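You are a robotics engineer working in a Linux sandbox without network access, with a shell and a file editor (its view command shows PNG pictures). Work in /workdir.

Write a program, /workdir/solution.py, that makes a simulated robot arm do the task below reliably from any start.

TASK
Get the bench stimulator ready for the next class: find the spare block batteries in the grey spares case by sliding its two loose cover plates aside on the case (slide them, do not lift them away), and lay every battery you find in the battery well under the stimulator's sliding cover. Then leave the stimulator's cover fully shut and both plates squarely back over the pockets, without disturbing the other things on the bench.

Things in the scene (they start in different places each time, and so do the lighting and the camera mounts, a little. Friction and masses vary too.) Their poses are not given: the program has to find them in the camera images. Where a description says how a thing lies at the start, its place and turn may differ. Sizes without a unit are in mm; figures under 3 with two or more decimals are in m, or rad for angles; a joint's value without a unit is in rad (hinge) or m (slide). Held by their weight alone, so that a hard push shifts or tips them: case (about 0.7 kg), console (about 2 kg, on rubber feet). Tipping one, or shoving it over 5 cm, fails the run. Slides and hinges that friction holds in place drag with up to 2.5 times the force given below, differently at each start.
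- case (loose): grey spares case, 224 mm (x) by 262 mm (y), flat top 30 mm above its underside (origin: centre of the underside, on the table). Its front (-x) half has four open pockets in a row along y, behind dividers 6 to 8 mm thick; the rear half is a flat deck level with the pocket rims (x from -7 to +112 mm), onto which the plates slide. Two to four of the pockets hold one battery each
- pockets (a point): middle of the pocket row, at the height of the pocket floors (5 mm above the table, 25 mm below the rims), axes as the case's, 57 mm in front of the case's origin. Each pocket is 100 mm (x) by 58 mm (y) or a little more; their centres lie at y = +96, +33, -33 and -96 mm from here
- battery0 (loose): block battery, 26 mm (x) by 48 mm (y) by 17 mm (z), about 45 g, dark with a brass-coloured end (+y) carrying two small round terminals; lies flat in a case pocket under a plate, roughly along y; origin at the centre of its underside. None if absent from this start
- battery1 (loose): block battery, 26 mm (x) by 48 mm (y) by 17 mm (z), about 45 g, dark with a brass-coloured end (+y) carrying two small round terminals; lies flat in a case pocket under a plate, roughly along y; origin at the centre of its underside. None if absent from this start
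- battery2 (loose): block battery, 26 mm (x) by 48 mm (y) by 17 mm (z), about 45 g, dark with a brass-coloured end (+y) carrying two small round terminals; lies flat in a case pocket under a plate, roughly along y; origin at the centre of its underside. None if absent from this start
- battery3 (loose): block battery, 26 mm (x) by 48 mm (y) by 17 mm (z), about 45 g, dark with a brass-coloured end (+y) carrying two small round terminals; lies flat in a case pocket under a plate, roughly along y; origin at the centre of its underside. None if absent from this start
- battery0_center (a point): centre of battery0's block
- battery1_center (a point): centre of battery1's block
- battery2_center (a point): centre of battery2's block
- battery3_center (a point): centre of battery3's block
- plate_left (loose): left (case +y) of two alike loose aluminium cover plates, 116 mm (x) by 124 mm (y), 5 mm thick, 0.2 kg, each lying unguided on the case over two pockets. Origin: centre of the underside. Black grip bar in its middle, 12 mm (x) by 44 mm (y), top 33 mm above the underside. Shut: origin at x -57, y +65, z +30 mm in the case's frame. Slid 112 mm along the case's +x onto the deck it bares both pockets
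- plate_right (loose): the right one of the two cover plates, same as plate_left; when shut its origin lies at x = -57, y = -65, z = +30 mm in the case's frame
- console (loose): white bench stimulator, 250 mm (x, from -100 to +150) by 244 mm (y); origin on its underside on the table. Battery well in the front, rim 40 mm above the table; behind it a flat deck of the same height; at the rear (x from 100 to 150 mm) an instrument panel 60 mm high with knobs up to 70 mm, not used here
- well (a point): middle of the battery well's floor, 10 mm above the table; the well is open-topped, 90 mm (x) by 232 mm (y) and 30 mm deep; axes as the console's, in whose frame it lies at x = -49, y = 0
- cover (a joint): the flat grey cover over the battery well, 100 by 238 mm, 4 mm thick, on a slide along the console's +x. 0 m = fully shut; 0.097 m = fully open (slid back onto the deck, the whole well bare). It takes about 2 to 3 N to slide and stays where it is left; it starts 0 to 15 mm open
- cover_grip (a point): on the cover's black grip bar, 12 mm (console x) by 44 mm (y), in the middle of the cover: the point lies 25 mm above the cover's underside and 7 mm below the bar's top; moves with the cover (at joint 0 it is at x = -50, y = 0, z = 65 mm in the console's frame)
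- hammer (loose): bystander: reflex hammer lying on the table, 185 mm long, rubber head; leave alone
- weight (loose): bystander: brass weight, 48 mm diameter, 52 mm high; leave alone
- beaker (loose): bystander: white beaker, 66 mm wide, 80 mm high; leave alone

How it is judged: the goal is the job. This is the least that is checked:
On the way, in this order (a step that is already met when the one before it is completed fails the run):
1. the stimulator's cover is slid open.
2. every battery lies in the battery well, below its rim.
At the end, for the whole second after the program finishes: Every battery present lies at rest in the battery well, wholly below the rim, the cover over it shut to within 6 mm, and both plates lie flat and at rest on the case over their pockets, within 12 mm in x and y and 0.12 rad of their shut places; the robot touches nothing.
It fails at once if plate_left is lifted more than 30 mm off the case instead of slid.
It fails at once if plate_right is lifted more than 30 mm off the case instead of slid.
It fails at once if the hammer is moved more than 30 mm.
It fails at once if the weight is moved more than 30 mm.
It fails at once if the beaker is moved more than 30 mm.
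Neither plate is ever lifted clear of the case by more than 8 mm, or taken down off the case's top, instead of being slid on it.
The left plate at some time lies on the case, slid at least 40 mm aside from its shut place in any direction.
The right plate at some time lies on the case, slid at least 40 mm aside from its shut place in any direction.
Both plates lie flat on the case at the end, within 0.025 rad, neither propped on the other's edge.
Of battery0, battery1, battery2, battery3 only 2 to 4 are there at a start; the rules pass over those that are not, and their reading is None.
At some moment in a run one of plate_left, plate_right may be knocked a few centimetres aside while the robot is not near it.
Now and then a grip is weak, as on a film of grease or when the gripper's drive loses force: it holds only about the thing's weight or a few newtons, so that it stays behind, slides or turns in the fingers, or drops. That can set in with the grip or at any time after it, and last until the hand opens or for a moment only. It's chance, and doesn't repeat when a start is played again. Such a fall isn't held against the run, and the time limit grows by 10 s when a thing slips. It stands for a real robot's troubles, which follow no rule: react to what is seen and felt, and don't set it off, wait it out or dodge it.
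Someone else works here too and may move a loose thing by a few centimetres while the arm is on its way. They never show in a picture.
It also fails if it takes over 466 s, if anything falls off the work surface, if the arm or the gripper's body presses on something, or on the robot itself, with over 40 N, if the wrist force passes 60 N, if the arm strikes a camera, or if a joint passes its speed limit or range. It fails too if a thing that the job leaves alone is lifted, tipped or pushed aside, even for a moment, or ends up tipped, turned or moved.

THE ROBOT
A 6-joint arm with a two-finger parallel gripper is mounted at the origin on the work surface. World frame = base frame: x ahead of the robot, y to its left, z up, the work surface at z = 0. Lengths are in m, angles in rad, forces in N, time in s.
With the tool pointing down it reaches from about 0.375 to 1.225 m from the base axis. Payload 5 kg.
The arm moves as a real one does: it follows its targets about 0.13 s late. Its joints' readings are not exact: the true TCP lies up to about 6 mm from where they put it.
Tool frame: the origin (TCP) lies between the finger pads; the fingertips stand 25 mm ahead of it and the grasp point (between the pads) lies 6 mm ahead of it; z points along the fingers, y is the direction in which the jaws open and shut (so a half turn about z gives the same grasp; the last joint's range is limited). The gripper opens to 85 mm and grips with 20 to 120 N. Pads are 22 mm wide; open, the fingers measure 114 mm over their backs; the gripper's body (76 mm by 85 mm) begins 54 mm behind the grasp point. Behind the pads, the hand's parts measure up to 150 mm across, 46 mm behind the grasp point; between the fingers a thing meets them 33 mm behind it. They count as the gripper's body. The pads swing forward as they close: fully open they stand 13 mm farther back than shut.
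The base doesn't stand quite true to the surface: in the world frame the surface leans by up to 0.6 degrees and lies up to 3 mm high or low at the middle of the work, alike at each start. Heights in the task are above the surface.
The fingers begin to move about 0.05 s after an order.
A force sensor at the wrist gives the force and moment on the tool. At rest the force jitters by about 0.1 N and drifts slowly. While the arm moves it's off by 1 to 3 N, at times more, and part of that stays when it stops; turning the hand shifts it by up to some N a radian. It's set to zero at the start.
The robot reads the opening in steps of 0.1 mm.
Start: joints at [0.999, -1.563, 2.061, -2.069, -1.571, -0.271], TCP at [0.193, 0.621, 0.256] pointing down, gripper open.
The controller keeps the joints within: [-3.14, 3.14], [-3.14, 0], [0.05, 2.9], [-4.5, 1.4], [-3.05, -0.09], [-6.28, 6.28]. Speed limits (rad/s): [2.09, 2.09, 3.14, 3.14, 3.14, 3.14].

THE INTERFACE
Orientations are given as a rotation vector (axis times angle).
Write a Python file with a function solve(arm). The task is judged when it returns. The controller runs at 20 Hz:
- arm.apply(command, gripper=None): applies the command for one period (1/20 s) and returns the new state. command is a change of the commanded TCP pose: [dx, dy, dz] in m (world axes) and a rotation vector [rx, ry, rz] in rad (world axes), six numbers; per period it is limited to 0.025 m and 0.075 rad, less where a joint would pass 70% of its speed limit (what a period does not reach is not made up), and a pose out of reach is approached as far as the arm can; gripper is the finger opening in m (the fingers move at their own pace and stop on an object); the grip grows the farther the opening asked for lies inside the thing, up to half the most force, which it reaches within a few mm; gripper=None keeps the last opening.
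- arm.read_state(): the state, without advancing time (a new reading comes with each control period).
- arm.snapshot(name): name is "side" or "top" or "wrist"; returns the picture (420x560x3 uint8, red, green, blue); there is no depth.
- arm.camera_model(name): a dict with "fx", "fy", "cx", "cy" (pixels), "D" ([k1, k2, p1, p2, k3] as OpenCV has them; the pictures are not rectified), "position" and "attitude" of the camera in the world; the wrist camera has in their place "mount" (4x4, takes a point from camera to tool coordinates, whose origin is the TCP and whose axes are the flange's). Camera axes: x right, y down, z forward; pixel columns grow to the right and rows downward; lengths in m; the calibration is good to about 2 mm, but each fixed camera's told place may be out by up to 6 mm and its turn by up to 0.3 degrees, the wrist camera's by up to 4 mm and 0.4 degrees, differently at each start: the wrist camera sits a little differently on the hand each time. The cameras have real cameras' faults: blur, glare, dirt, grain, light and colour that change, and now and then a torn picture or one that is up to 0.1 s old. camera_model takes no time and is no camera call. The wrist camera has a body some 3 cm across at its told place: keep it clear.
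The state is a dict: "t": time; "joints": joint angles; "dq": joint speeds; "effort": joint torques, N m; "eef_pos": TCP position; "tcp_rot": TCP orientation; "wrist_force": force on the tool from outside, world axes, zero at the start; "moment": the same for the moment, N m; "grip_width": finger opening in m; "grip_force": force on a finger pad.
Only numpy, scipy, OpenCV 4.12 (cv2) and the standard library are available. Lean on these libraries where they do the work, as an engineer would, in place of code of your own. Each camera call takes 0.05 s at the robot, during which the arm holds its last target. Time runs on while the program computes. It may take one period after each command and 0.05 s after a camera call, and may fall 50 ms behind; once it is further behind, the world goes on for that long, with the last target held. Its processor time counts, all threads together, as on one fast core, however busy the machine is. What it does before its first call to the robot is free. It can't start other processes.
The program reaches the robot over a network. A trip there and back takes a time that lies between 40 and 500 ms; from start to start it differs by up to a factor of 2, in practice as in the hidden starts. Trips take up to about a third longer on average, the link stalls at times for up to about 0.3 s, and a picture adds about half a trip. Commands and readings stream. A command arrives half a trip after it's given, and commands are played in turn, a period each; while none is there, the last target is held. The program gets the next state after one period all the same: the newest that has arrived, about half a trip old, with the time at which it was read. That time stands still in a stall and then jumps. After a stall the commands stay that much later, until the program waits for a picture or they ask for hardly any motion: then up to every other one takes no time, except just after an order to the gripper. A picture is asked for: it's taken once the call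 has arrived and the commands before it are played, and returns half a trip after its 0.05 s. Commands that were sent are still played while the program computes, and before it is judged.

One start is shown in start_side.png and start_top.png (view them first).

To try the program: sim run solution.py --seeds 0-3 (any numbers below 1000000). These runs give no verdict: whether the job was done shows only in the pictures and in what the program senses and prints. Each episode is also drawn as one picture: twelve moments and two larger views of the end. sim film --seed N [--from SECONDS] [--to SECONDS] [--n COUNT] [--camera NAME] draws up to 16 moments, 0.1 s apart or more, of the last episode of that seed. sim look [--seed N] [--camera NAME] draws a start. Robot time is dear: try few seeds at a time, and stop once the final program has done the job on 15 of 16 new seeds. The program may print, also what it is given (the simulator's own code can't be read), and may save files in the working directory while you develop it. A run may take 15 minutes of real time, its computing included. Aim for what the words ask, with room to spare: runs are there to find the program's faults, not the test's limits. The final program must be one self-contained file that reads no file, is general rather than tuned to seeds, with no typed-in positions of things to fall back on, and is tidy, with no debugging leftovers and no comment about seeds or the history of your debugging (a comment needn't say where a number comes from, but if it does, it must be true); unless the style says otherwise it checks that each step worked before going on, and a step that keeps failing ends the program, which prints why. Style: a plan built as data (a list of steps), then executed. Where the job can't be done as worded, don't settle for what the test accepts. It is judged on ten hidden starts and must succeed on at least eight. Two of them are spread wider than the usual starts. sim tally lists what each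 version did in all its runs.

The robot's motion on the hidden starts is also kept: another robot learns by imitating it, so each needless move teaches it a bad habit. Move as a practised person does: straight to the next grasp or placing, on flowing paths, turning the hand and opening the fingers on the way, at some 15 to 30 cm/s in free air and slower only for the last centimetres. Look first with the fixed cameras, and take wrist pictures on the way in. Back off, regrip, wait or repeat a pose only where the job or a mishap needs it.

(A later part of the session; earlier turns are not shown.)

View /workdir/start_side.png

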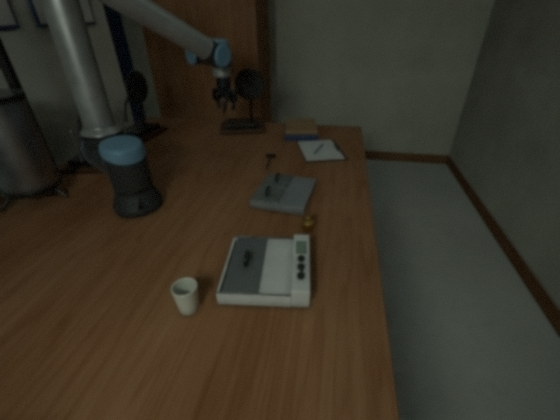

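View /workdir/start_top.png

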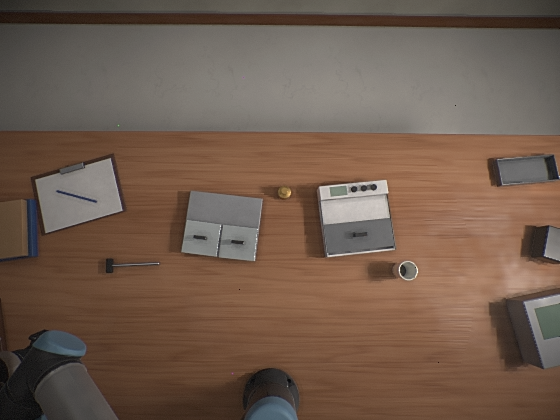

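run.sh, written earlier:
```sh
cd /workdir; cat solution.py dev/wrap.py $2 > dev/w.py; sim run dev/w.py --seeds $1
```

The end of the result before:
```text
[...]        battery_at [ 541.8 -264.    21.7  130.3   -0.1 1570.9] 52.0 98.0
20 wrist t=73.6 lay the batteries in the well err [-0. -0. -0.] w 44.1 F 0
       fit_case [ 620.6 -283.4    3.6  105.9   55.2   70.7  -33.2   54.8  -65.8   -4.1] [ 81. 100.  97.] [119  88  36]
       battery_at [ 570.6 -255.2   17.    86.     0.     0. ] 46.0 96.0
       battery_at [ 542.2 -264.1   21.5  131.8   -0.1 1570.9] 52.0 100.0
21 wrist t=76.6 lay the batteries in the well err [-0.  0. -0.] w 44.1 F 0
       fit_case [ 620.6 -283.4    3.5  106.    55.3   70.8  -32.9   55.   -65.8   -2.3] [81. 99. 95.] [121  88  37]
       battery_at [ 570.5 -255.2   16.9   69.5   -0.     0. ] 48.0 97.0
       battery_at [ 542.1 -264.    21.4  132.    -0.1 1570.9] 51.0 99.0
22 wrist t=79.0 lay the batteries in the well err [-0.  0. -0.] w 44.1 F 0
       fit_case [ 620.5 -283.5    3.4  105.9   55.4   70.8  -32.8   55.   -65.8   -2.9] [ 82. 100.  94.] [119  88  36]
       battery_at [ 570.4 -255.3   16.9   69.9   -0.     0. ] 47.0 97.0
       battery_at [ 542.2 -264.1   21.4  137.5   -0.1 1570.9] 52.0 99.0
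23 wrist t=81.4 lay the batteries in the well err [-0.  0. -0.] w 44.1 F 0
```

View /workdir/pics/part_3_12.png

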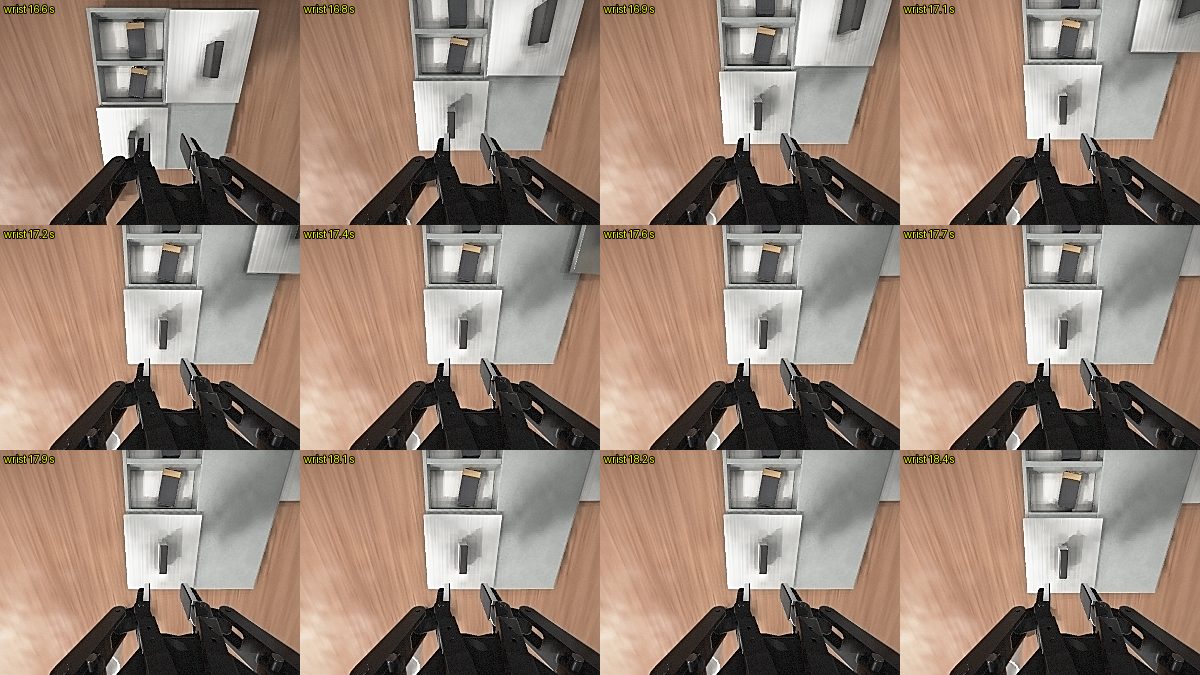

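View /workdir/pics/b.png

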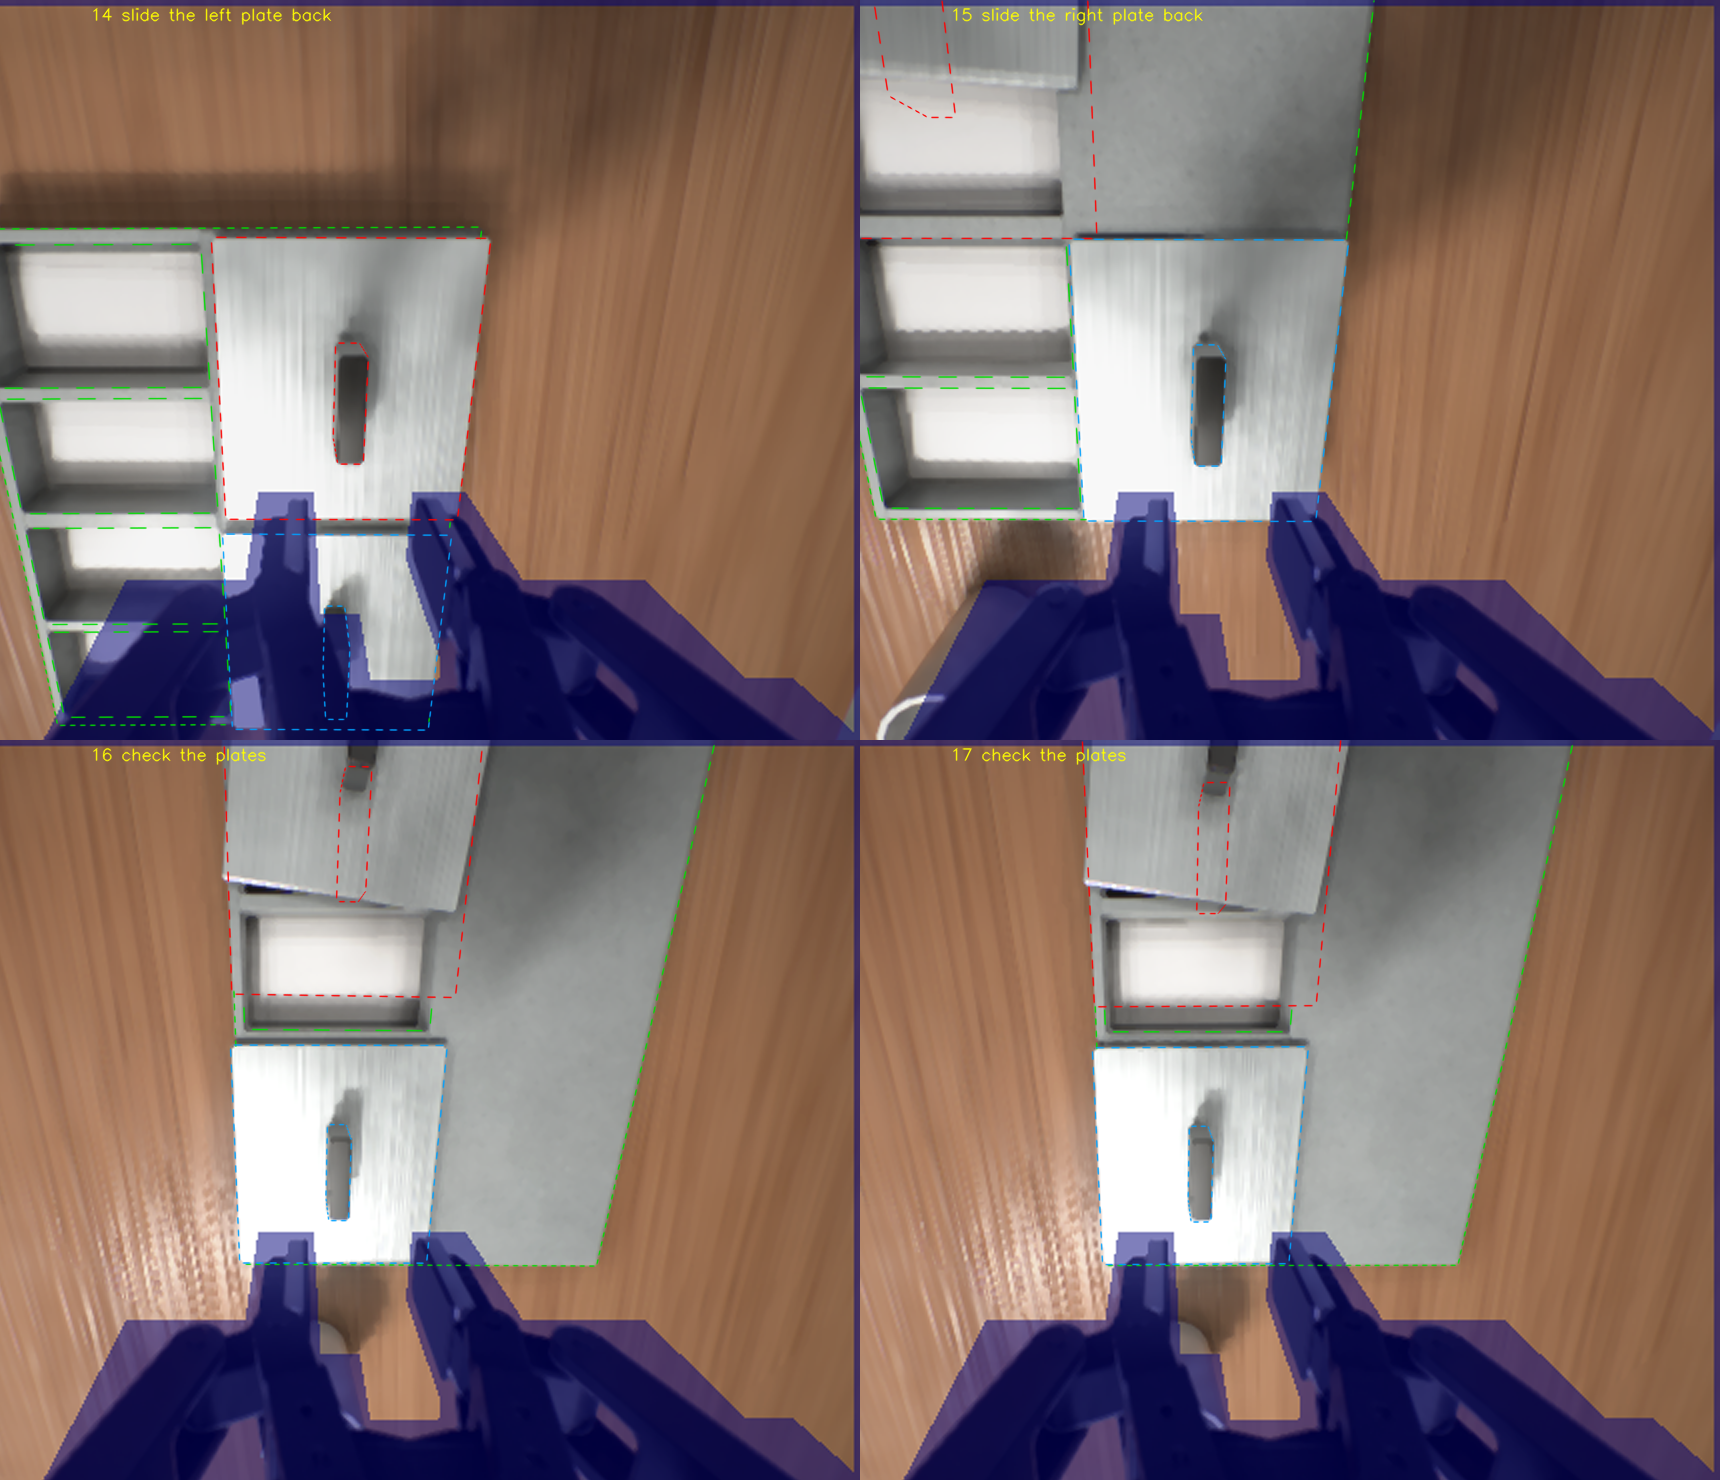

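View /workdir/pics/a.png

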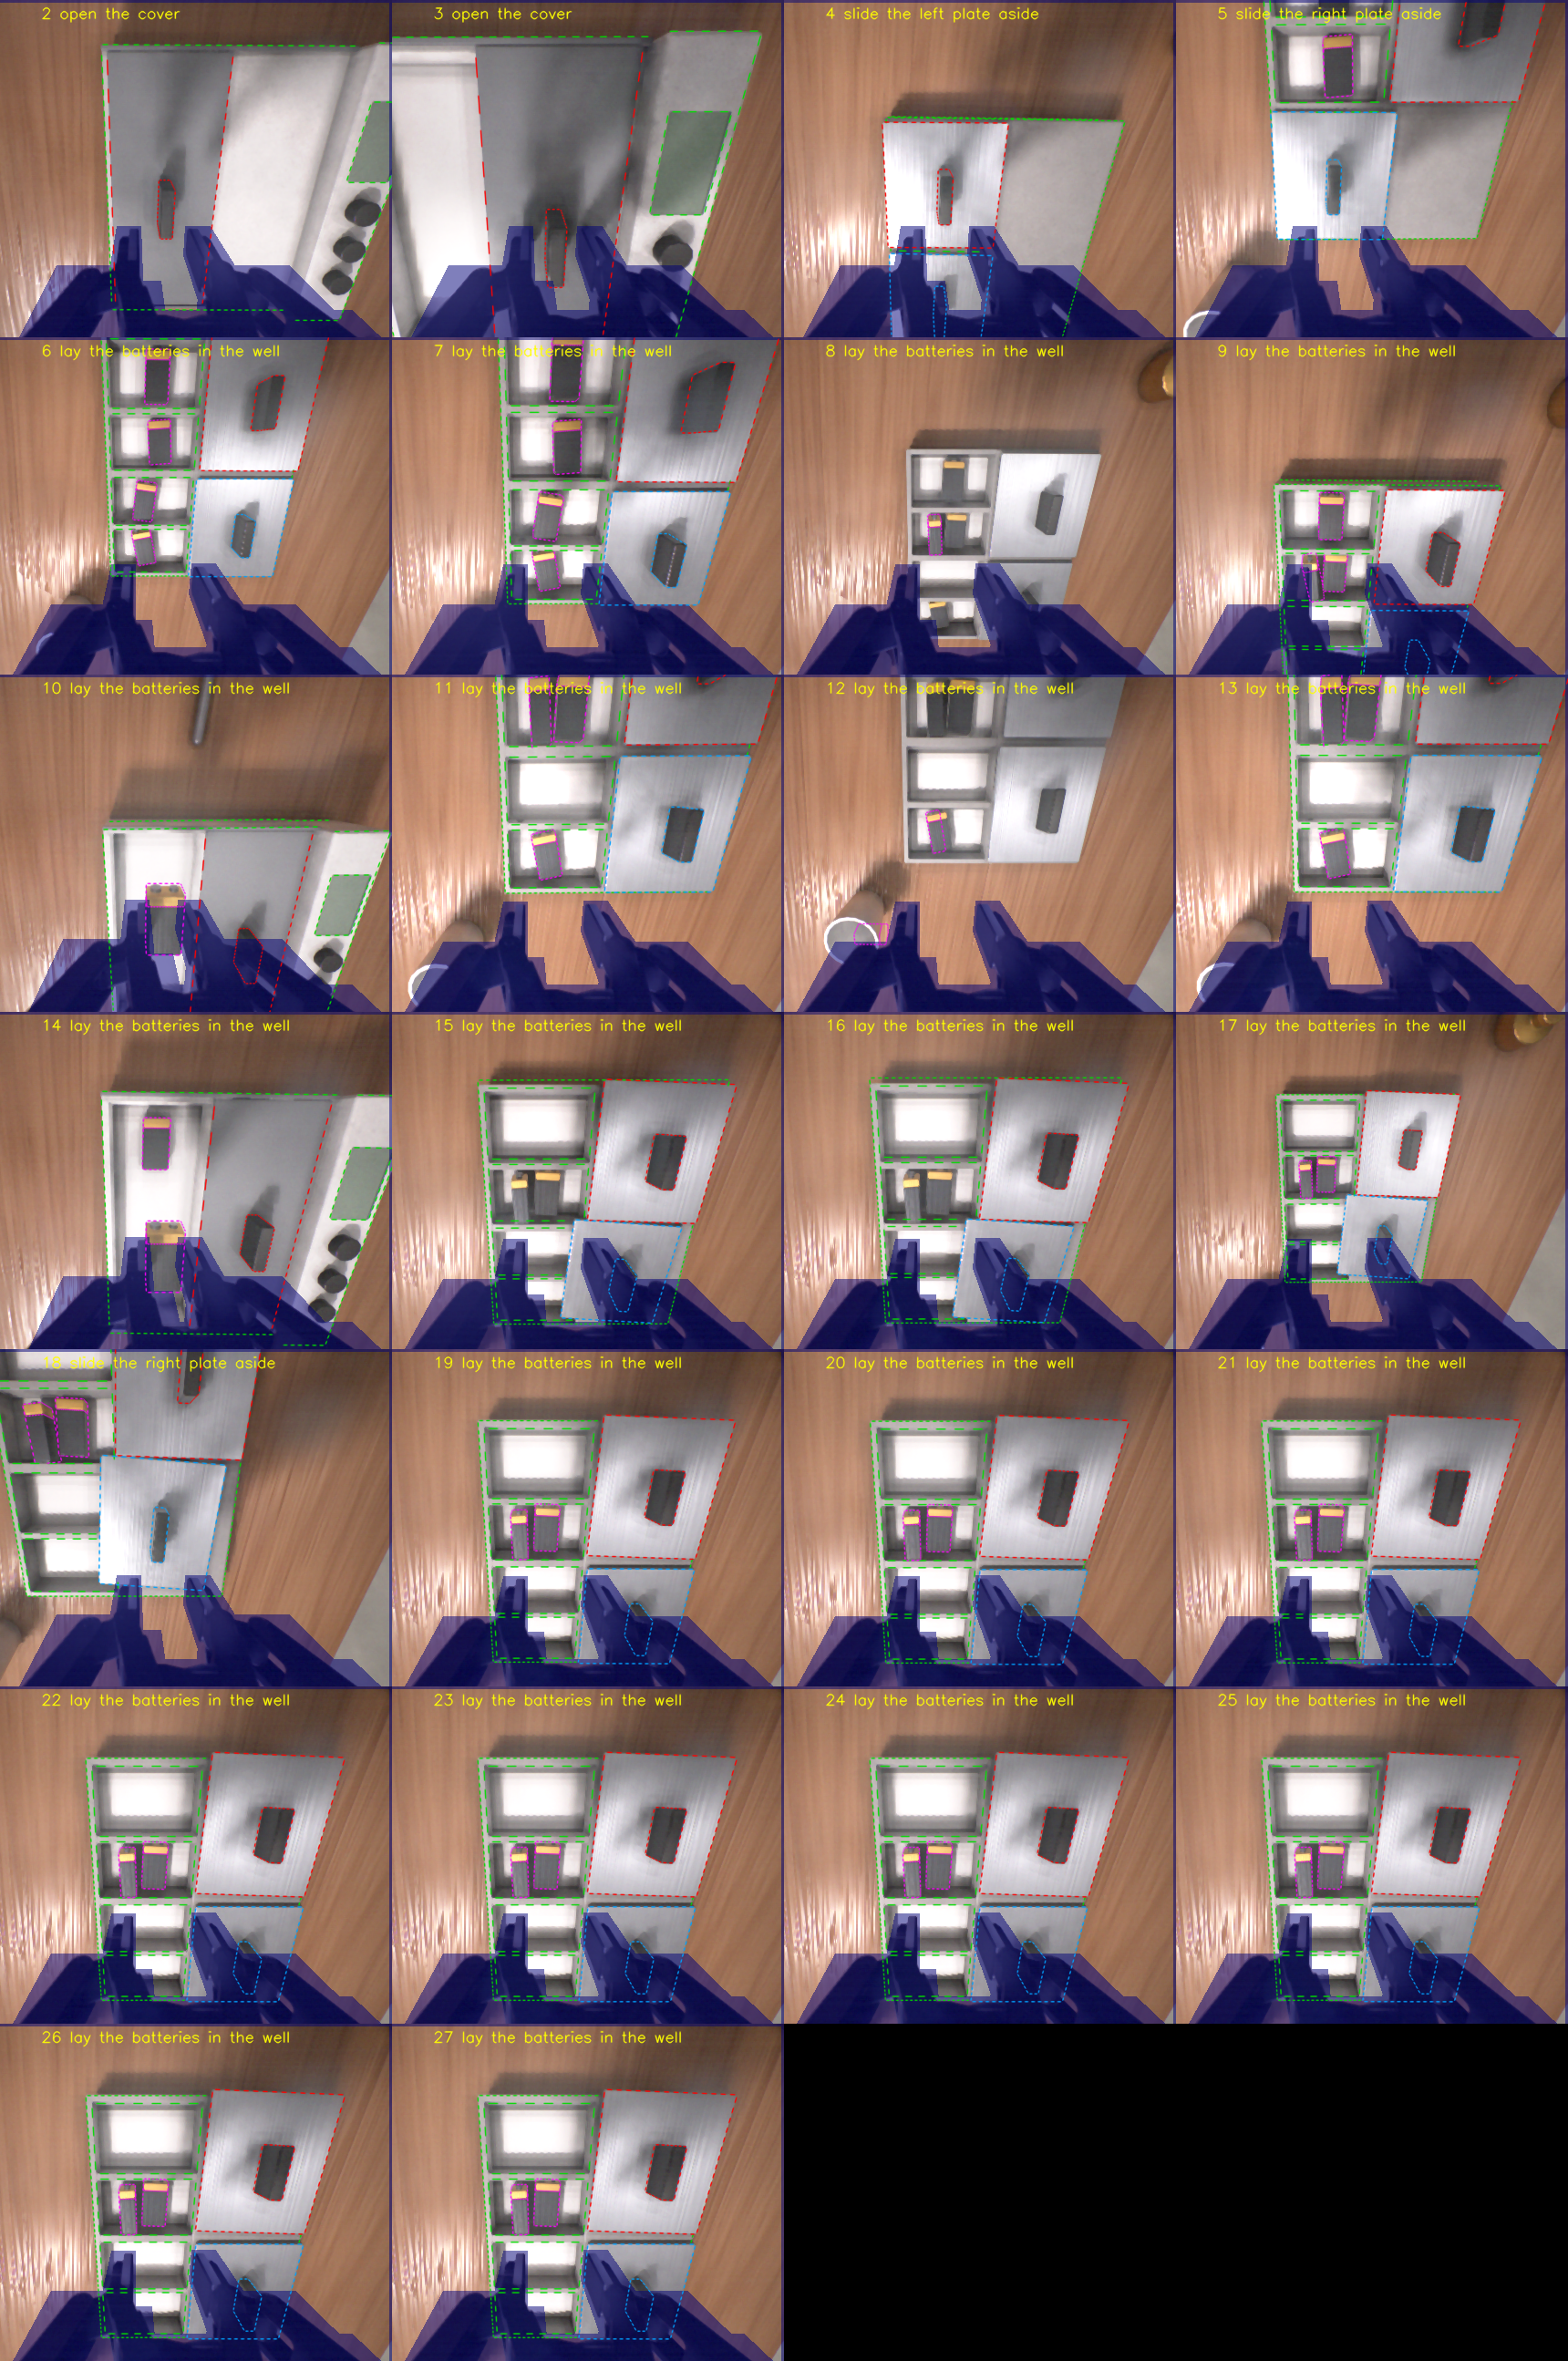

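```bash
cd /workdir; sim film --seed 13 --from 48.2 --to 49.7 --n 16 --camera top
```

View /workdir/pics/film_19_13.png

View /workdir/pics/part_4_13.png

```text
picture: /workdir/pics/part_4_13.png
```

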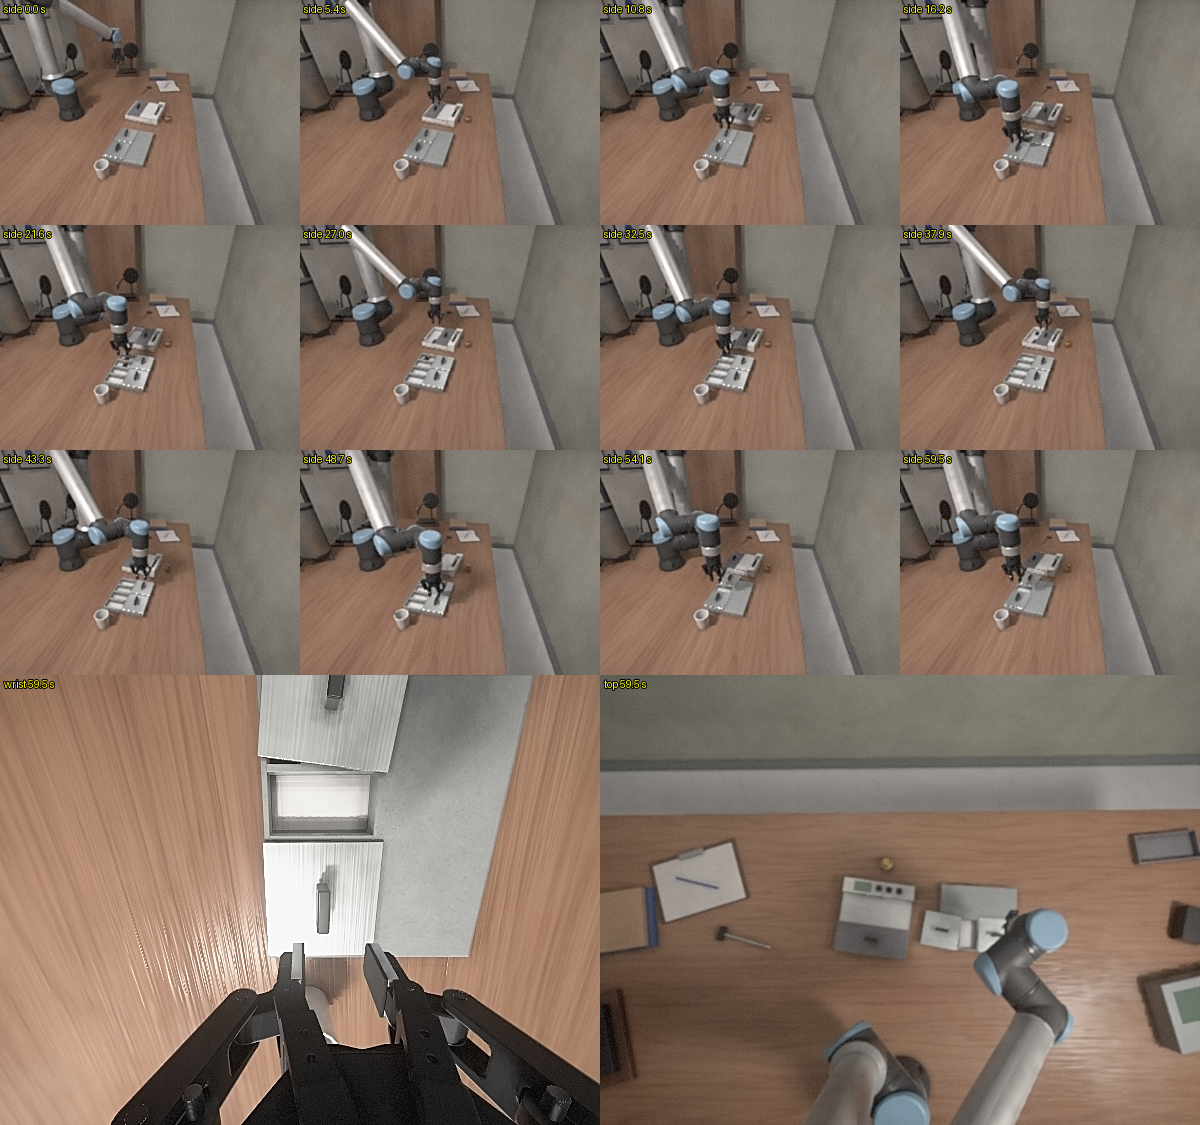

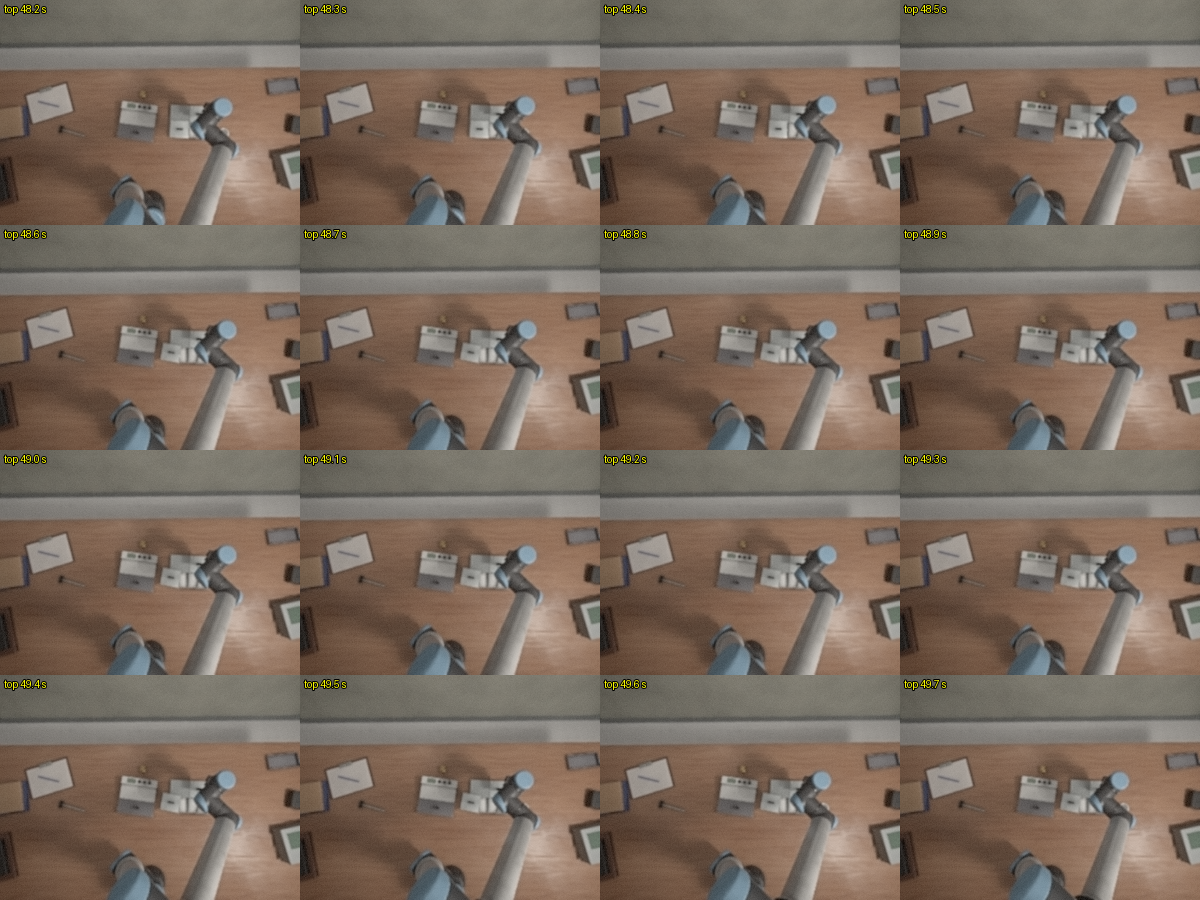

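```bash
cd /workdir && wc -l solution.py && sed -n 1,480p solution.py
```

```bash
cd /workdir && sed -n 480,1100p solution.py
```

```bash
cd /workdir && cat dev/run.sh dev/wrap.py dev/drop.py dev/ed.py dev/rep.py dev/dbg.py dev/log.py; ls data dev
```

```text
1311 solution.py
"""Moves the spare batteries from the case into the stimulator's well and shuts everything again.

Things are found by laying the edges of their known shapes on the pictures: first roughly with a
fixed camera, then with the wrist camera just before each grasp or placing. The job is a list of
steps (make_plan), each with a goal that is tested against what was seen and felt (execute).

A pose is (x, y, z, yaw); a battery's pose has a pitch and a roll as well. The hand always points
down: its pose has x along the jaws' travel and y towards the wrist camera.
"""
import copy
import itertools
from collections import Counter, namedtuple
from functools import partial

import cv2
import numpy as np
from scipy import ndimage
from scipy.optimize import linear_sum_assignment
from scipy.spatial.transform import Rotation

MM = 1e-3
PERIOD = 0.05


class Setback(Exception):
    """Something did not work this time."""


class Dropped(Setback):
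    """The fingers turned out to be empty when the hand was at `where`."""

    def __init__(self, where):
        super().__init__("the fingers lost their hold")
        self.where = where


# ---------------------------------------------------------------------------------- geometry

def rotation(pose):
    c, s = np.cos(pose[3]), np.sin(pose[3])
    turn = np.array([[c, -s, 0.0], [s, c, 0.0], [0.0, 0.0, 1.0]])
    if len(pose) == 4:
        return turn
    (cp, cr), (sp, sr) = np.cos(pose[4:]), np.sin(pose[4:])
    return turn @ np.array([[cr, 0.0, sr], [sp * sr, cp, -sp * cr], [-cp * sr, sp, cp * cr]])


def to_world(pose, points):
    return np.asarray(points, float) @ rotation(pose).T + pose[:3]


def to_local(pose, points):
    return (np.asarray(points, float) - pose[:3]) @ rotation(pose)


def compose(base, local):
    """The pose `local`, given in the upright frame `base`, in the world."""
    return np.array([*to_world(base, local[:3]), base[3] + local[3], *local[4:]])


def relative(base, pose):
    return np.array([*to_local(base, pose[:3]), pose[3] - base[3], *pose[4:]])


def corners(box):
    """Corners of a box (x0, x1, y0, y1, z0, z1)."""
    return np.array(list(itertools.product(box[0:2], box[2:4], box[4:6])), float)


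def grid(reach, step):
    line = np.arange(-round(reach / step), round(reach / step) + 1) * step
    return np.array([(x, y, 0.0) for x in line for y in line if np.hypot(x, y) <= 1.05 * reach])


def overlap(a, b):
    """Area, in square millimetres, that the convex hulls of two sets of points share in plan."""
    a, b = (cv2.convexHull(np.float32(p[:, :2] / MM)) for p in (a, b))
    return cv2.intersectConvexConvex(a, b)[0]


# ------------------------------------------------------------------------ the things' shapes

# How an edge shows: the change of (brightness, warmth of colour) on crossing it outwards, and how
# much the opposite change counts.
ON_WOOD = (0.0, 1.0, 0.0)
BRIGHT = (-0.85, 0.5, 0.2)
DARK = (0.85, 0.5, 0.0)
GLOSSY = (0.85, 0.5, 0.6)
BRASS = (-0.25, -1.0, 0.0)
ANY = (1.0, 0.0, 1.0)

# An edge shows when just one of its two `faces` looks towards the camera.
Edge = namedtuple("Edge", "start end outward faces cue")
Pieces = namedtuple("Pieces", "points spans outward cues owner")
X, Y, Z = np.eye(3)


def mark(start, end, outward, cue):
    return Edge(start, end, outward, (Z, -Z), cue)


def outline(x0, x1, y0, y1, z, cue, sides="fblr"):
    """The front, back, left and right edges of a level rectangle."""
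    edges = {"f": ((x0, y0, z), (x0, y1, z), -X), "b": ((x1, y0, z), (x1, y1, z), X),
             "l": ((x0, y1, z), (x1, y1, z), Y), "r": ((x0, y0, z), (x1, y0, z), -Y)}
    return [mark(*edges[side], cue) for side in sides]


def silhouette(box, cue, without=None):
    """A box's edges, of which only those on its silhouette show, less those of the face `without`."""
    points = corners(box)
    sides = np.sign(points - points.mean(0))
    edges = []
    for i, j in itertools.combinations(range(8), 2):
        faces = [np.eye(3)[k] * sides[i, k] for k in range(3) if sides[i, k] == sides[j, k]]
        if len(faces) == 2 and (without is None or max(f @ without for f in faces) < 1):
            edges.append(Edge(points[i], points[j], faces[0] + faces[1], faces, cue))
    return edges


def walls(x0, x1, y0, y1, z, sides="fblr"):
    """Walls standing on the bench: the wood begins at the top edge, or at the foot of a wall that shows."""
    tops, feet = outline(x0, x1, y0, y1, z, ON_WOOD, sides), outline(x0, x1, y0, y1, 0, ON_WOOD, sides)
    return ([edge._replace(faces=(Z, edge.outward)) for edge in tops]
            + [edge._replace(faces=(Z, -edge.outward), cue=ANY) for edge in tops]
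            + [edge._replace(faces=(-Z, edge.outward)) for edge in feet])


def hollow(x0, x1, y0, y1, z):
    """The rim of an opening: dark within where its wall shows, of any shade where the floor does."""
    return [edge._replace(faces=(Z, side * edge.outward), cue=cue)
            for edge in outline(x0, x1, y0, y1, z, None) for side, cue in ((1, DARK), (-1, ANY))]


class Shape:
    """Solid boxes, and groups (edges, length) of edges cut into pieces of about that length.

    All is given in millimetres. Every piece has the same say in a fit, so telling edges are cut finer.
    """

    def __init__(self, boxes, *groups):
        self.boxes = np.array(boxes, float).reshape(-1, 6) * MM
        rows = []
        for edges, length in groups:
            for edge in edges:
                start, run = np.array(edge.start) * MM, np.subtract(edge.end, edge.start) * MM
                n = max(1, round(np.linalg.norm(run) / MM / length))
                rows += [(start + run * (i + 0.5) / n, run / n / 2, edge.outward, edge.faces, edge.cue)
                         for i in range(n)]
        if rows:
            self.points, self.spans, self.outward, self.faces, self.cues = map(np.array, zip(*rows))


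POCKETS = [(-107, -7, y0, y1, 5, 30) for y0, y1 in ((66, 125), (4, 61), (-61, -4), (-125, -66))]
POCKET_ROW = (-107, -7, -125, 125, 5, 30)
CASE = Shape(
    [(-7, 112, -131, 131, 0, 30), (-112, -107, -131, 131, 0, 30), (-107, -7, -131, 131, 0, 5)]
    + [(-107, -7, y0, y1, 0, 30) for y0, y1 in ((125, 131), (61, 66), (-4, 4), (-66, -61), (-131, -125))],
    (walls(-112, 112, -131, 131, 30), 6),
    ([edge for pocket in POCKETS for edge in hollow(*pocket[:4], 30)], 16))
PLATE_SLAB, PLATE_BAR = (-58, 58, -62, 62, 0, 5), (-5.3, 5.3, -21, 21, 5, 33)      # bars: within their bevels
PLATE = Shape([PLATE_SLAB, PLATE_BAR], (outline(*PLATE_SLAB[:4], 5, BRIGHT), 8), (silhouette(PLATE_BAR, DARK), 6))
WELL = (-94, -4, -116, 116, 10, 40)
CONSOLE = Shape(
    [(-4, 100, -122, 122, 0, 40), (100, 150, -122, 122, 0, 60), (-100, -94, -122, 122, 0, 40),
     (-94, -4, 116, 122, 0, 40), (-94, -4, -122, -116, 0, 40), (-94, -4, -116, 116, 0, 10),
     (-100, 100, 120, 124, 40, 46), (-100, 100, -124, -120, 40, 46), (113, 137, -85, 8, 60, 70)],
    (walls(-100, 100, -120, 120, 40, "f") + walls(-100, 100, -123.5, 123.5, 46, "lr")
     + walls(100, 150, -122, 122, 60, "blr") + outline(108, 144, 25, 85, 62, DARK), 8))
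COVER_SLAB, COVER_BAR = (-50, 50, -119, 119, 0, 4), (-5.3, 5.3, -21, 21, 4, 32)
COVER = Shape([COVER_SLAB, COVER_BAR], (outline(*COVER_SLAB[:4], 4, DARK, "b"), 10),
              (outline(*COVER_SLAB[:4], 4, DARK, "f"), 20), (silhouette(COVER_BAR, DARK), 4))
WEIGHT = Shape([(-32, 32, -32, 32, 0, 54)])
BLOCK, BAND_START = (-13, 13, -24, 24, -8.5, 8.5), 14.3
BLOCK_SIZE = np.ptp(corners(BLOCK), axis=0) * MM
BATTERY = Shape(
    [(-12.7, 12.7, -23, 23, -8.3, 8.3)],
    (silhouette((-12.7, 12.7, -23, BAND_START, -8.3, 8.3), GLOSSY, without=Y), 5),
    (silhouette((-12.7, 12.7, BAND_START, 23, -8.3, 8.3), BRASS, without=-Y), 4),
    ([mark((-12.7, BAND_START, z), (12.7, BAND_START, z), -Y, BRASS) for z in (-8.3, 8.3)], 2),
    ([mark((x, BAND_START, -8.3), (x, BAND_START, 8.3), -Y, BRASS) for x in (-12.7, 12.7)], 3))


def battery_corners(pose):
    return to_world(pose, corners(BLOCK) * MM)


def band_of(pose):
    """The point at which the brass end of a battery seems to be when seen from above."""
    return to_world(pose, 0.019 * Y) + 0.006 * Z


def as_obstacle(battery):
    """The upright box round a battery, as a body."""
    points = to_local(battery[:4], battery_corners(battery)) / MM
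    return Shape([np.stack([points.min(0), points.max(0)], 1).ravel()]), battery[:4]


def open_pads():
    """The edges of the fully open pads that the wrist camera sees, in the hand's frame."""
    edges = []
    for x, back in ((-42.8, 18), (42.8, 28)):
        side = np.sign(x)
        edges += [mark((x, 10.1, -10.8), (x, -10.1, -10.8), -side * X, GLOSSY),
                  mark((x, -10.1, -10.8), (x, -10.1, back - 10.8), -side * X, GLOSSY),
                  mark((x, 10.1, -10.8), (x + 7 * side, 10.1, -10.8), Y, GLOSSY),
                  mark((x + 2.4 * side, 10.1, -7.8), (x + 2.4 * side, 10.1, 24), side * X, GLOSSY),
                  mark((x + 2 * side, 10.1, 24.3), (x + 7.5 * side, 10.1, 24.3), Y, GLOSSY)]
    return Shape([], (edges, 3.5))


def tip_reach(opening):
    """How far the fingertips stand below the TCP."""
    return np.interp(opening / MM, [0, 30, 50, 70, 85], [25, 23.8, 21.2, 16.7, 12]) * MM


def hand_boxes(opening):
    """Boxes, in the hand's frame, round the parts of the hand that the wrist camera sees."""
    w, tip = opening / 2 / MM, -tip_reach(opening) / MM
    boxes = [(-46, 46, -33, 33, 67, 80)]
    for s in (-1, 1):
        boxes += [(s * (w - 1.5), s * (w + 16), -12, 12, tip, tip + 50),
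                  (s * (w + 12), s * (0.6 * w + 52), -13, 13, tip + 44, 80),
                  (s * (w - 9), s * (w + 12), -19, 19, tip + 62, 80)]
    return np.array(boxes) * MM


# The console's parameters are its pose and the cover's slide; the case's are its pose and then
# (x, y, yaw) of the left and of the right plate in the case's frame.
COVER_SHUT, COVER_OPEN = 0.0, 0.097
PLATES_SHUT = np.array([(-0.057, 0.065, 0.0), (-0.057, -0.065, 0.0)])
PLATES_ASIDE = np.array([(0.055, 0.066, 0.0), (0.055, -0.066, 0.0)])


def console_bodies(q):
    return [(CONSOLE, q[:4]), (COVER, compose(q[:4], [q[4] - 0.050, 0, 0.040, 0]))]


def case_bodies(q):
    return [(CASE, q[:4])] + [(PLATE, compose(q[:4], [x, y, 0.030, a])) for x, y, a in q[4:].reshape(2, 3)]


def plan_gaps(points, bodies):
    """For each point its distance in plan to each box (negative inside), and the boxes' heights."""
    gaps = []
    for shape, pose in bodies:
        p = to_local(pose, points)[..., None, :2]
        gaps.append(np.maximum(shape.boxes[:, [0, 2]] - p, p - shape.boxes[:, [1, 3]]).max(-1))
    return np.concatenate(gaps, -1), np.concatenate([shape.boxes[:, 5] + pose[2] for shape, pose in bodies])


def box_points(box, inset, z, n=6):
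    """A level grid of points within a box given in millimetres."""
    return np.array(list(itertools.product(np.linspace(box[0] + inset[0], box[1] - inset[0], n),
                                           np.linspace(box[2] + inset[1], box[3] - inset[1], n), [z]))) * MM


def within(box, point, margin=0.0):
    return all(box[k] * MM - margin <= point[k // 2] <= box[k + 1] * MM + margin for k in (0, 2))


# ------------------------------------------------------------------------------------ vision

class View:
    """A picture with the place and attitude of the camera that took it."""

    def __init__(self, image, model, attitude, position):
        self.model, self.attitude, self.position = model, attitude, np.asarray(position, float)
        self.image = cv2.medianBlur(image, 3)
        rgb = np.sqrt(cv2.GaussianBlur(self.image.astype(np.float32), (0, 0), 0.7) + 4)
        self.shades = cv2.transform(rgb, np.float32([[1 / 3, 1 / 3, 1 / 3], [0.7, 0, -0.7]]))
        self.free = np.zeros(image.shape[:2], np.uint8)
        self.free[3:-3, 3:-3] = 1
        self.masked, self.whole = self.shades, self

    def blanking(self, things):
        """The same view with things, each given by its corners, left out."""
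        view = copy.copy(self)
        view.free = self.free * ~np.any([self.region(points) for points in things], axis=0)
        view.masked = np.where(view.free[..., None], self.shades, np.float32(np.nan))
        return view

    def pixels(self, x, y, z):
        """Column and row of points in camera axes."""
        m, z = self.model, np.maximum(z, 1e-3)
        x, y = x / z, y / z
        if np.any(m["D"]):
            k1, k2, p1, p2, k3 = map(float, m["D"])
            r = np.minimum(x * x + y * y, 1.5)
            k = 1 + r * (k1 + r * (k2 + r * k3))
            x, y = x * k + 2 * p1 * x * y + p2 * (r + 2 * x * x), y * k + p1 * (r + 2 * y * y) + 2 * p2 * x * y
        return float(m["fx"]) * x + float(m["cx"]), float(m["fy"]) * y + float(m["cy"])

    def project(self, points):
        c = (np.asarray(points) - self.position) @ self.attitude
        return np.stack(self.pixels(c[..., 0], c[..., 1], c[..., 2]), -1)

    def at_height(self, pixel, z):
        """The point at height z that shows at a pixel."""
        m = self.model
        matrix = np.array([[m["fx"], 0, m["cx"]], [0, m["fy"], m["cy"]], [0, 0, 1.0]])
        ray = self.attitude @ np.append(cv2.undistortPoints(np.float64([[pixel]]), matrix, m["D"]), 1)
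        return self.position + ray * (z - self.position[2]) / ray[2]

    @staticmethod
    def sample(layer, pixels):
        where = np.float32(pixels).reshape(len(pixels), -1, 2)
        return cv2.remap(layer, where, None, cv2.INTER_LINEAR).reshape(pixels.shape[:-1] + layer.shape[2:])

    def region(self, points):
        """Mask of the pixels within the points' convex hull."""
        hull = cv2.convexHull(np.int32(np.clip(self.project(points), -5000, 5000).round()))
        return cv2.fillConvexPoly(np.zeros_like(self.free), hull, 1) > 0

    def unblocked(self, points, bodies):
        clear = np.ones(len(points), bool)
        for shape, pose in bodies:
            start = to_local(pose, points)[:, None]
            ray = to_local(pose, self.position) - start + 1e-9
            a = (shape.boxes[:, 0::2] + 0.2 * MM - start) / ray
            b = (shape.boxes[:, 1::2] - 0.2 * MM - start) / ray
            enter, leave = np.minimum(a, b).max(2), np.maximum(a, b).min(2)
            clear &= ~((leave > enter) & (leave > 0)).any(1)
        return clear

    def sees(self, points, bodies):
        return (self.sample(self.free, self.project(points)[None])[0] > 0) & self.unblocked(points, bodies)

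    def showing(self, bodies):
        """For each piece of the bodies' edges, whether it shows from this side."""
        facing = [np.einsum("nfk,nk->nf", shape.faces, to_local(pose, self.position) - shape.points) > 0
                  for shape, pose in bodies]
        return np.concatenate([f[:, 0] != f[:, 1] for f in facing])

    def trace(self, pieces):
        """Each piece's middle, half length and outward normal in the picture."""
        middle = self.project(pieces.points)
        half = self.project(pieces.points + pieces.spans) - middle
        normal = half[:, ::-1] * [-1, 1] / (np.linalg.norm(half, axis=1, keepdims=True) + 1e-9)
        out = self.project(pieces.points + pieces.outward * MM) - middle
        return middle, half, np.where((normal * out).sum(1, keepdims=True) < 0, -normal, normal)


def pieces_of(bodies, keep=slice(None)):
    parts = []
    for i, (shape, pose) in enumerate(bodies):
        turn = rotation(pose).T
        parts.append((shape.points @ turn + pose[:3], shape.spans @ turn, shape.outward @ turn,
                      shape.cues, np.full(len(shape.cues), i)))
    return Pieces(*(np.concatenate(column)[keep] for column in zip(*parts)))


def scan(view, bodies, shifts, tolerance, blockers=(), most=80):
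    """How well (0 to 1) the bodies' edges lie on the picture's, to `tolerance` pixels, after each shift."""
    keep = np.flatnonzero(view.showing(bodies) & view.unblocked(pieces_of(bodies).points, [*bodies, *blockers]))
    if len(keep) < 6:
        return np.zeros(len(shifts))
    pieces = pieces_of(bodies, keep[np.unique(np.linspace(0, len(keep) - 1, most).astype(int))])
    base, moved = np.float32((pieces.points - view.position) @ view.attitude), np.float32(shifts @ view.attitude)
    u, v = view.pixels(*(base[:, k, None] + moved[:, k] for k in range(3)))
    du, dv = np.float32(view.trace(pieces)[2].T[..., None] * tolerance)
    outer, inner = (cv2.remap(view.masked, u + s * du, v + s * dv, cv2.INTER_NEAREST, borderValue=(np.nan,) * 2)
                    for s in (1, -1))
    bright, warm, leak = np.float32(pieces.cues.T[..., None])
    change = outer - inner
    change = change[..., 0] * bright + change[..., 1] * warm
    change = np.maximum(change, -leak * change)
    return np.where(np.isnan(change), np.float32(0.15), change / (change + 1.2)).mean(0)


def search(view, build, q, at, reach, turn, pick=slice(None), rise=0.0):
    """q with the shift, rise and turn (parameters `at`) that best fit the picked bodies of build(q)."""
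    axes = rotation(q[:4]).T if at[0] > 0 else np.eye(3)
    for reach, cell, turn, notch, rise, tolerance in ((reach, 0.004, turn, 0.04, rise, 2.5),
                                                      (0.0045, 0.0015, 0.026, 0.013, rise / 2, 1.3)):
        shifts = np.vstack([grid(reach, cell) + z * Z for z in np.unique([-rise, 0, rise])])
        best = (-np.inf, q)
        for angle in np.arange(-round(turn / notch), round(turn / notch) + 1) * notch:
            trial = q.copy()
            trial[at[2]] += angle
            scores = (scan(view, build(trial)[pick], shifts @ axes, tolerance)
                      - 0.5 * np.linalg.norm(shifts, axis=1) - 0.06 * abs(angle))
            if scores.max() > best[0]:
                trial[[at[0], at[1], 2]] += shifts[scores.argmax()]
                best = (scores.max(), trial)
        q = best[1]
    return q


# `share` and `count`: per body, the part of its visible pieces that lie on an edge, and their number.
Fit = namedtuple("Fit", "q share count")


def refine(view, build, q, spread, blockers=(), widths=(3, 2.5, 2, 1.5)):
    """Fits the parameters q of build(q) to the nearest edges; `spread` is how far each may be off."""
    start, spread = np.array(q, float), np.array(spread, float)
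    q, offsets = start.copy(), np.arange(-7, 7.1, 0.5)
    for i, width in enumerate(widths):
        bodies = build(q)
        if i % 2 == 0:
            keep = view.showing(bodies) & view.sees(pieces_of(bodies).points, [*bodies, *blockers])
        if keep.sum() < 6:
            return Fit(start, np.zeros(len(bodies)), np.zeros(len(bodies), int))
        pieces = pieces_of(bodies, keep)
        middle, half, normal = view.trace(pieces)
        patch = (middle[:, None, None] + offsets[:, None, None] * normal[:, None, None]
                 + np.linspace(-0.8, 0.8, 5)[:, None] * half[:, None, None])
        profile = np.einsum("noc,nc->no", view.sample(view.shades, patch).mean(2), pieces.cues[:, :2])
        slope = 2 * ndimage.gaussian_filter1d(profile, 1.2, axis=1, order=1)
        slope = np.maximum(slope, -pieces.cues[:, 2:] * slope)
        slope *= view.sample(view.free, patch[:, :, 2])
        before, peak, after = slope[:, :-2], slope[:, 1:-1], slope[:, 2:]
        strength = peak / (peak + 0.3) * ((peak >= before) & (peak > after) & (peak > 0.06))
        k = np.arange(len(middle)), (strength * np.exp(-0.5 * (offsets[1:-1] / width) ** 2)).argmax(1)
        miss = offsets[1:-1][k[1]] + np.clip(
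            0.25 * (before[k] - after[k]) / np.minimum(before[k] - 2 * peak[k] + after[k], -1e-6), -0.5, 0.5)
        jacobian = np.stack([((view.project(pieces_of(build(q + 1e-5 * e), keep).points) - middle) * normal).sum(1)
                             for e in np.eye(len(q))], 1) / 1e-5
        step = np.zeros(len(q))
        for _ in range(4):
            weight = strength[k] / (1 + ((miss - jacobian @ step) / (0.7 * width)) ** 2) ** 2
            step = np.linalg.solve(jacobian.T @ (weight[:, None] * jacobian) + np.diag(spread ** -2),
                                   jacobian.T @ (weight * miss) + (start - q) / spread ** 2)
        q = q + step
    hit = (np.abs(miss - jacobian @ step) < 1.4) & (strength[k] > 0.25)
    count = np.bincount(pieces.owner, minlength=len(bodies))
    return Fit(q, np.bincount(pieces.owner, hit, len(bodies)) / np.maximum(count, 1), count)


def fit_console(view, q, reach, rise):
    """Finds the console up to `reach` beside and `rise` above or below where q has it."""
    q = search(view, console_bodies, q, [0, 1, 3], reach, min(0.28, 5 * reach), slice(0, 1), rise)
    slides = np.arange(COVER_SHUT, COVER_OPEN + MM, MM)
    scores = scan(view, console_bodies(q)[1:], (slides - q[4])[:, None] * rotation(q[:4])[:, 0], 1.5)
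    q[4] = slides[(scores - 0.5 * np.abs(slides - q[4])).argmax()]
    return refine(view, console_bodies, q, [0.005, 0.005, 0.001 + rise / 2, 0.03, 0.003])


def fit_case(view, q, reach, rise):
    """Finds the case, and each plate that shows, wherever on the case it has got to."""
    q = search(view, case_bodies, q, [0, 1, 3], reach, min(0.28, 5 * reach), rise=rise)
    for i in (0, 1):
        if view.sees(pieces_of(case_bodies(q)[i + 1:i + 2]).points, []).mean() > 0.3:
            q = search(view, case_bodies, q, [4 + 3 * i, 5 + 3 * i, 6 + 3 * i], 0.056, 0.4, slice(i + 1, i + 2))
    q = search(view, case_bodies, q, [0, 1, 3], 0.004, 0.0)
    return refine(view, case_bodies, q, [0.005, 0.005, 0.001 + rise / 2, 0.03] + [0.003, 0.003, 0.03] * 2)


# Plan views for the first, rough search: rectangles (x0, x1, y0, y1) with their brightness.
PLAN_VIEWS = {
    "case": [(-112, 112, -131, 131, 0.5), (-115, 1, 3, 127, 0.7), (-115, 1, -127, -3, 0.7),
             (-63, -51, 43, 87, 0.1), (-63, -51, -87, -43, 0.1)],
    "console": [(-100, 150, -122, 122, 0.9), (-93, 7, -119, 119, 0.45), (-49, -37, -22, 22, 0.1),
                (113, 137, -85, 8, 0.4), (108, 142, 25, 85, 0.55)]}


def spot(view, name):
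    """Searches the whole bench for a thing's plan view; returns the match (0 to 1) and the pose."""
    def detail(layer):
        return cv2.GaussianBlur(layer, (0, 0), 0.8) - cv2.GaussianBlur(layer, (0, 0), 5)

    cell, half = 5 * MM, 40
    xs, ys = np.arange(0.05, 1.2, cell), np.arange(-0.85, 0.85, cell)
    bench = np.stack(np.broadcast_arrays(xs[:, None], ys, 0.04), -1)
    rgb = view.sample(view.image, view.project(bench)).astype(np.float32) + 8
    layers = detail(np.log(rgb.mean(2))), detail(np.log(rgb[..., 0] / rgb[..., 2]))
    line = np.arange(-half, half + 1) * cell / MM
    window = np.stack(np.broadcast_arrays(line[:, None], line, 0.0), -1)
    best = (-1.0, None)
    for yaw in np.arange(-0.8, 0.81, 0.05):
        x, y, _ = np.moveaxis(to_local([0, 0, 0, yaw], window), -1, 0)
        bright, warm = np.full(x.shape, 0.45, np.float32), np.ones(x.shape, np.float32)
        for x0, x1, y0, y1, shade in PLAN_VIEWS[name]:
            inside = (x > x0) & (x < x1) & (y > y0) & (y < y1)
            bright[inside], warm[inside] = shade, 0
        match = sum(cv2.matchTemplate(layer, detail(template), cv2.TM_CCORR_NORMED)
                    for layer, template in zip(layers, (np.log(bright + 0.1), warm))) / 2
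        i, j = np.unravel_index(match.argmax(), match.shape)
        if match[i, j] > best[0]:
            best = (match[i, j], np.array([xs[i + half], ys[j + half], 0.0, yaw]))
```

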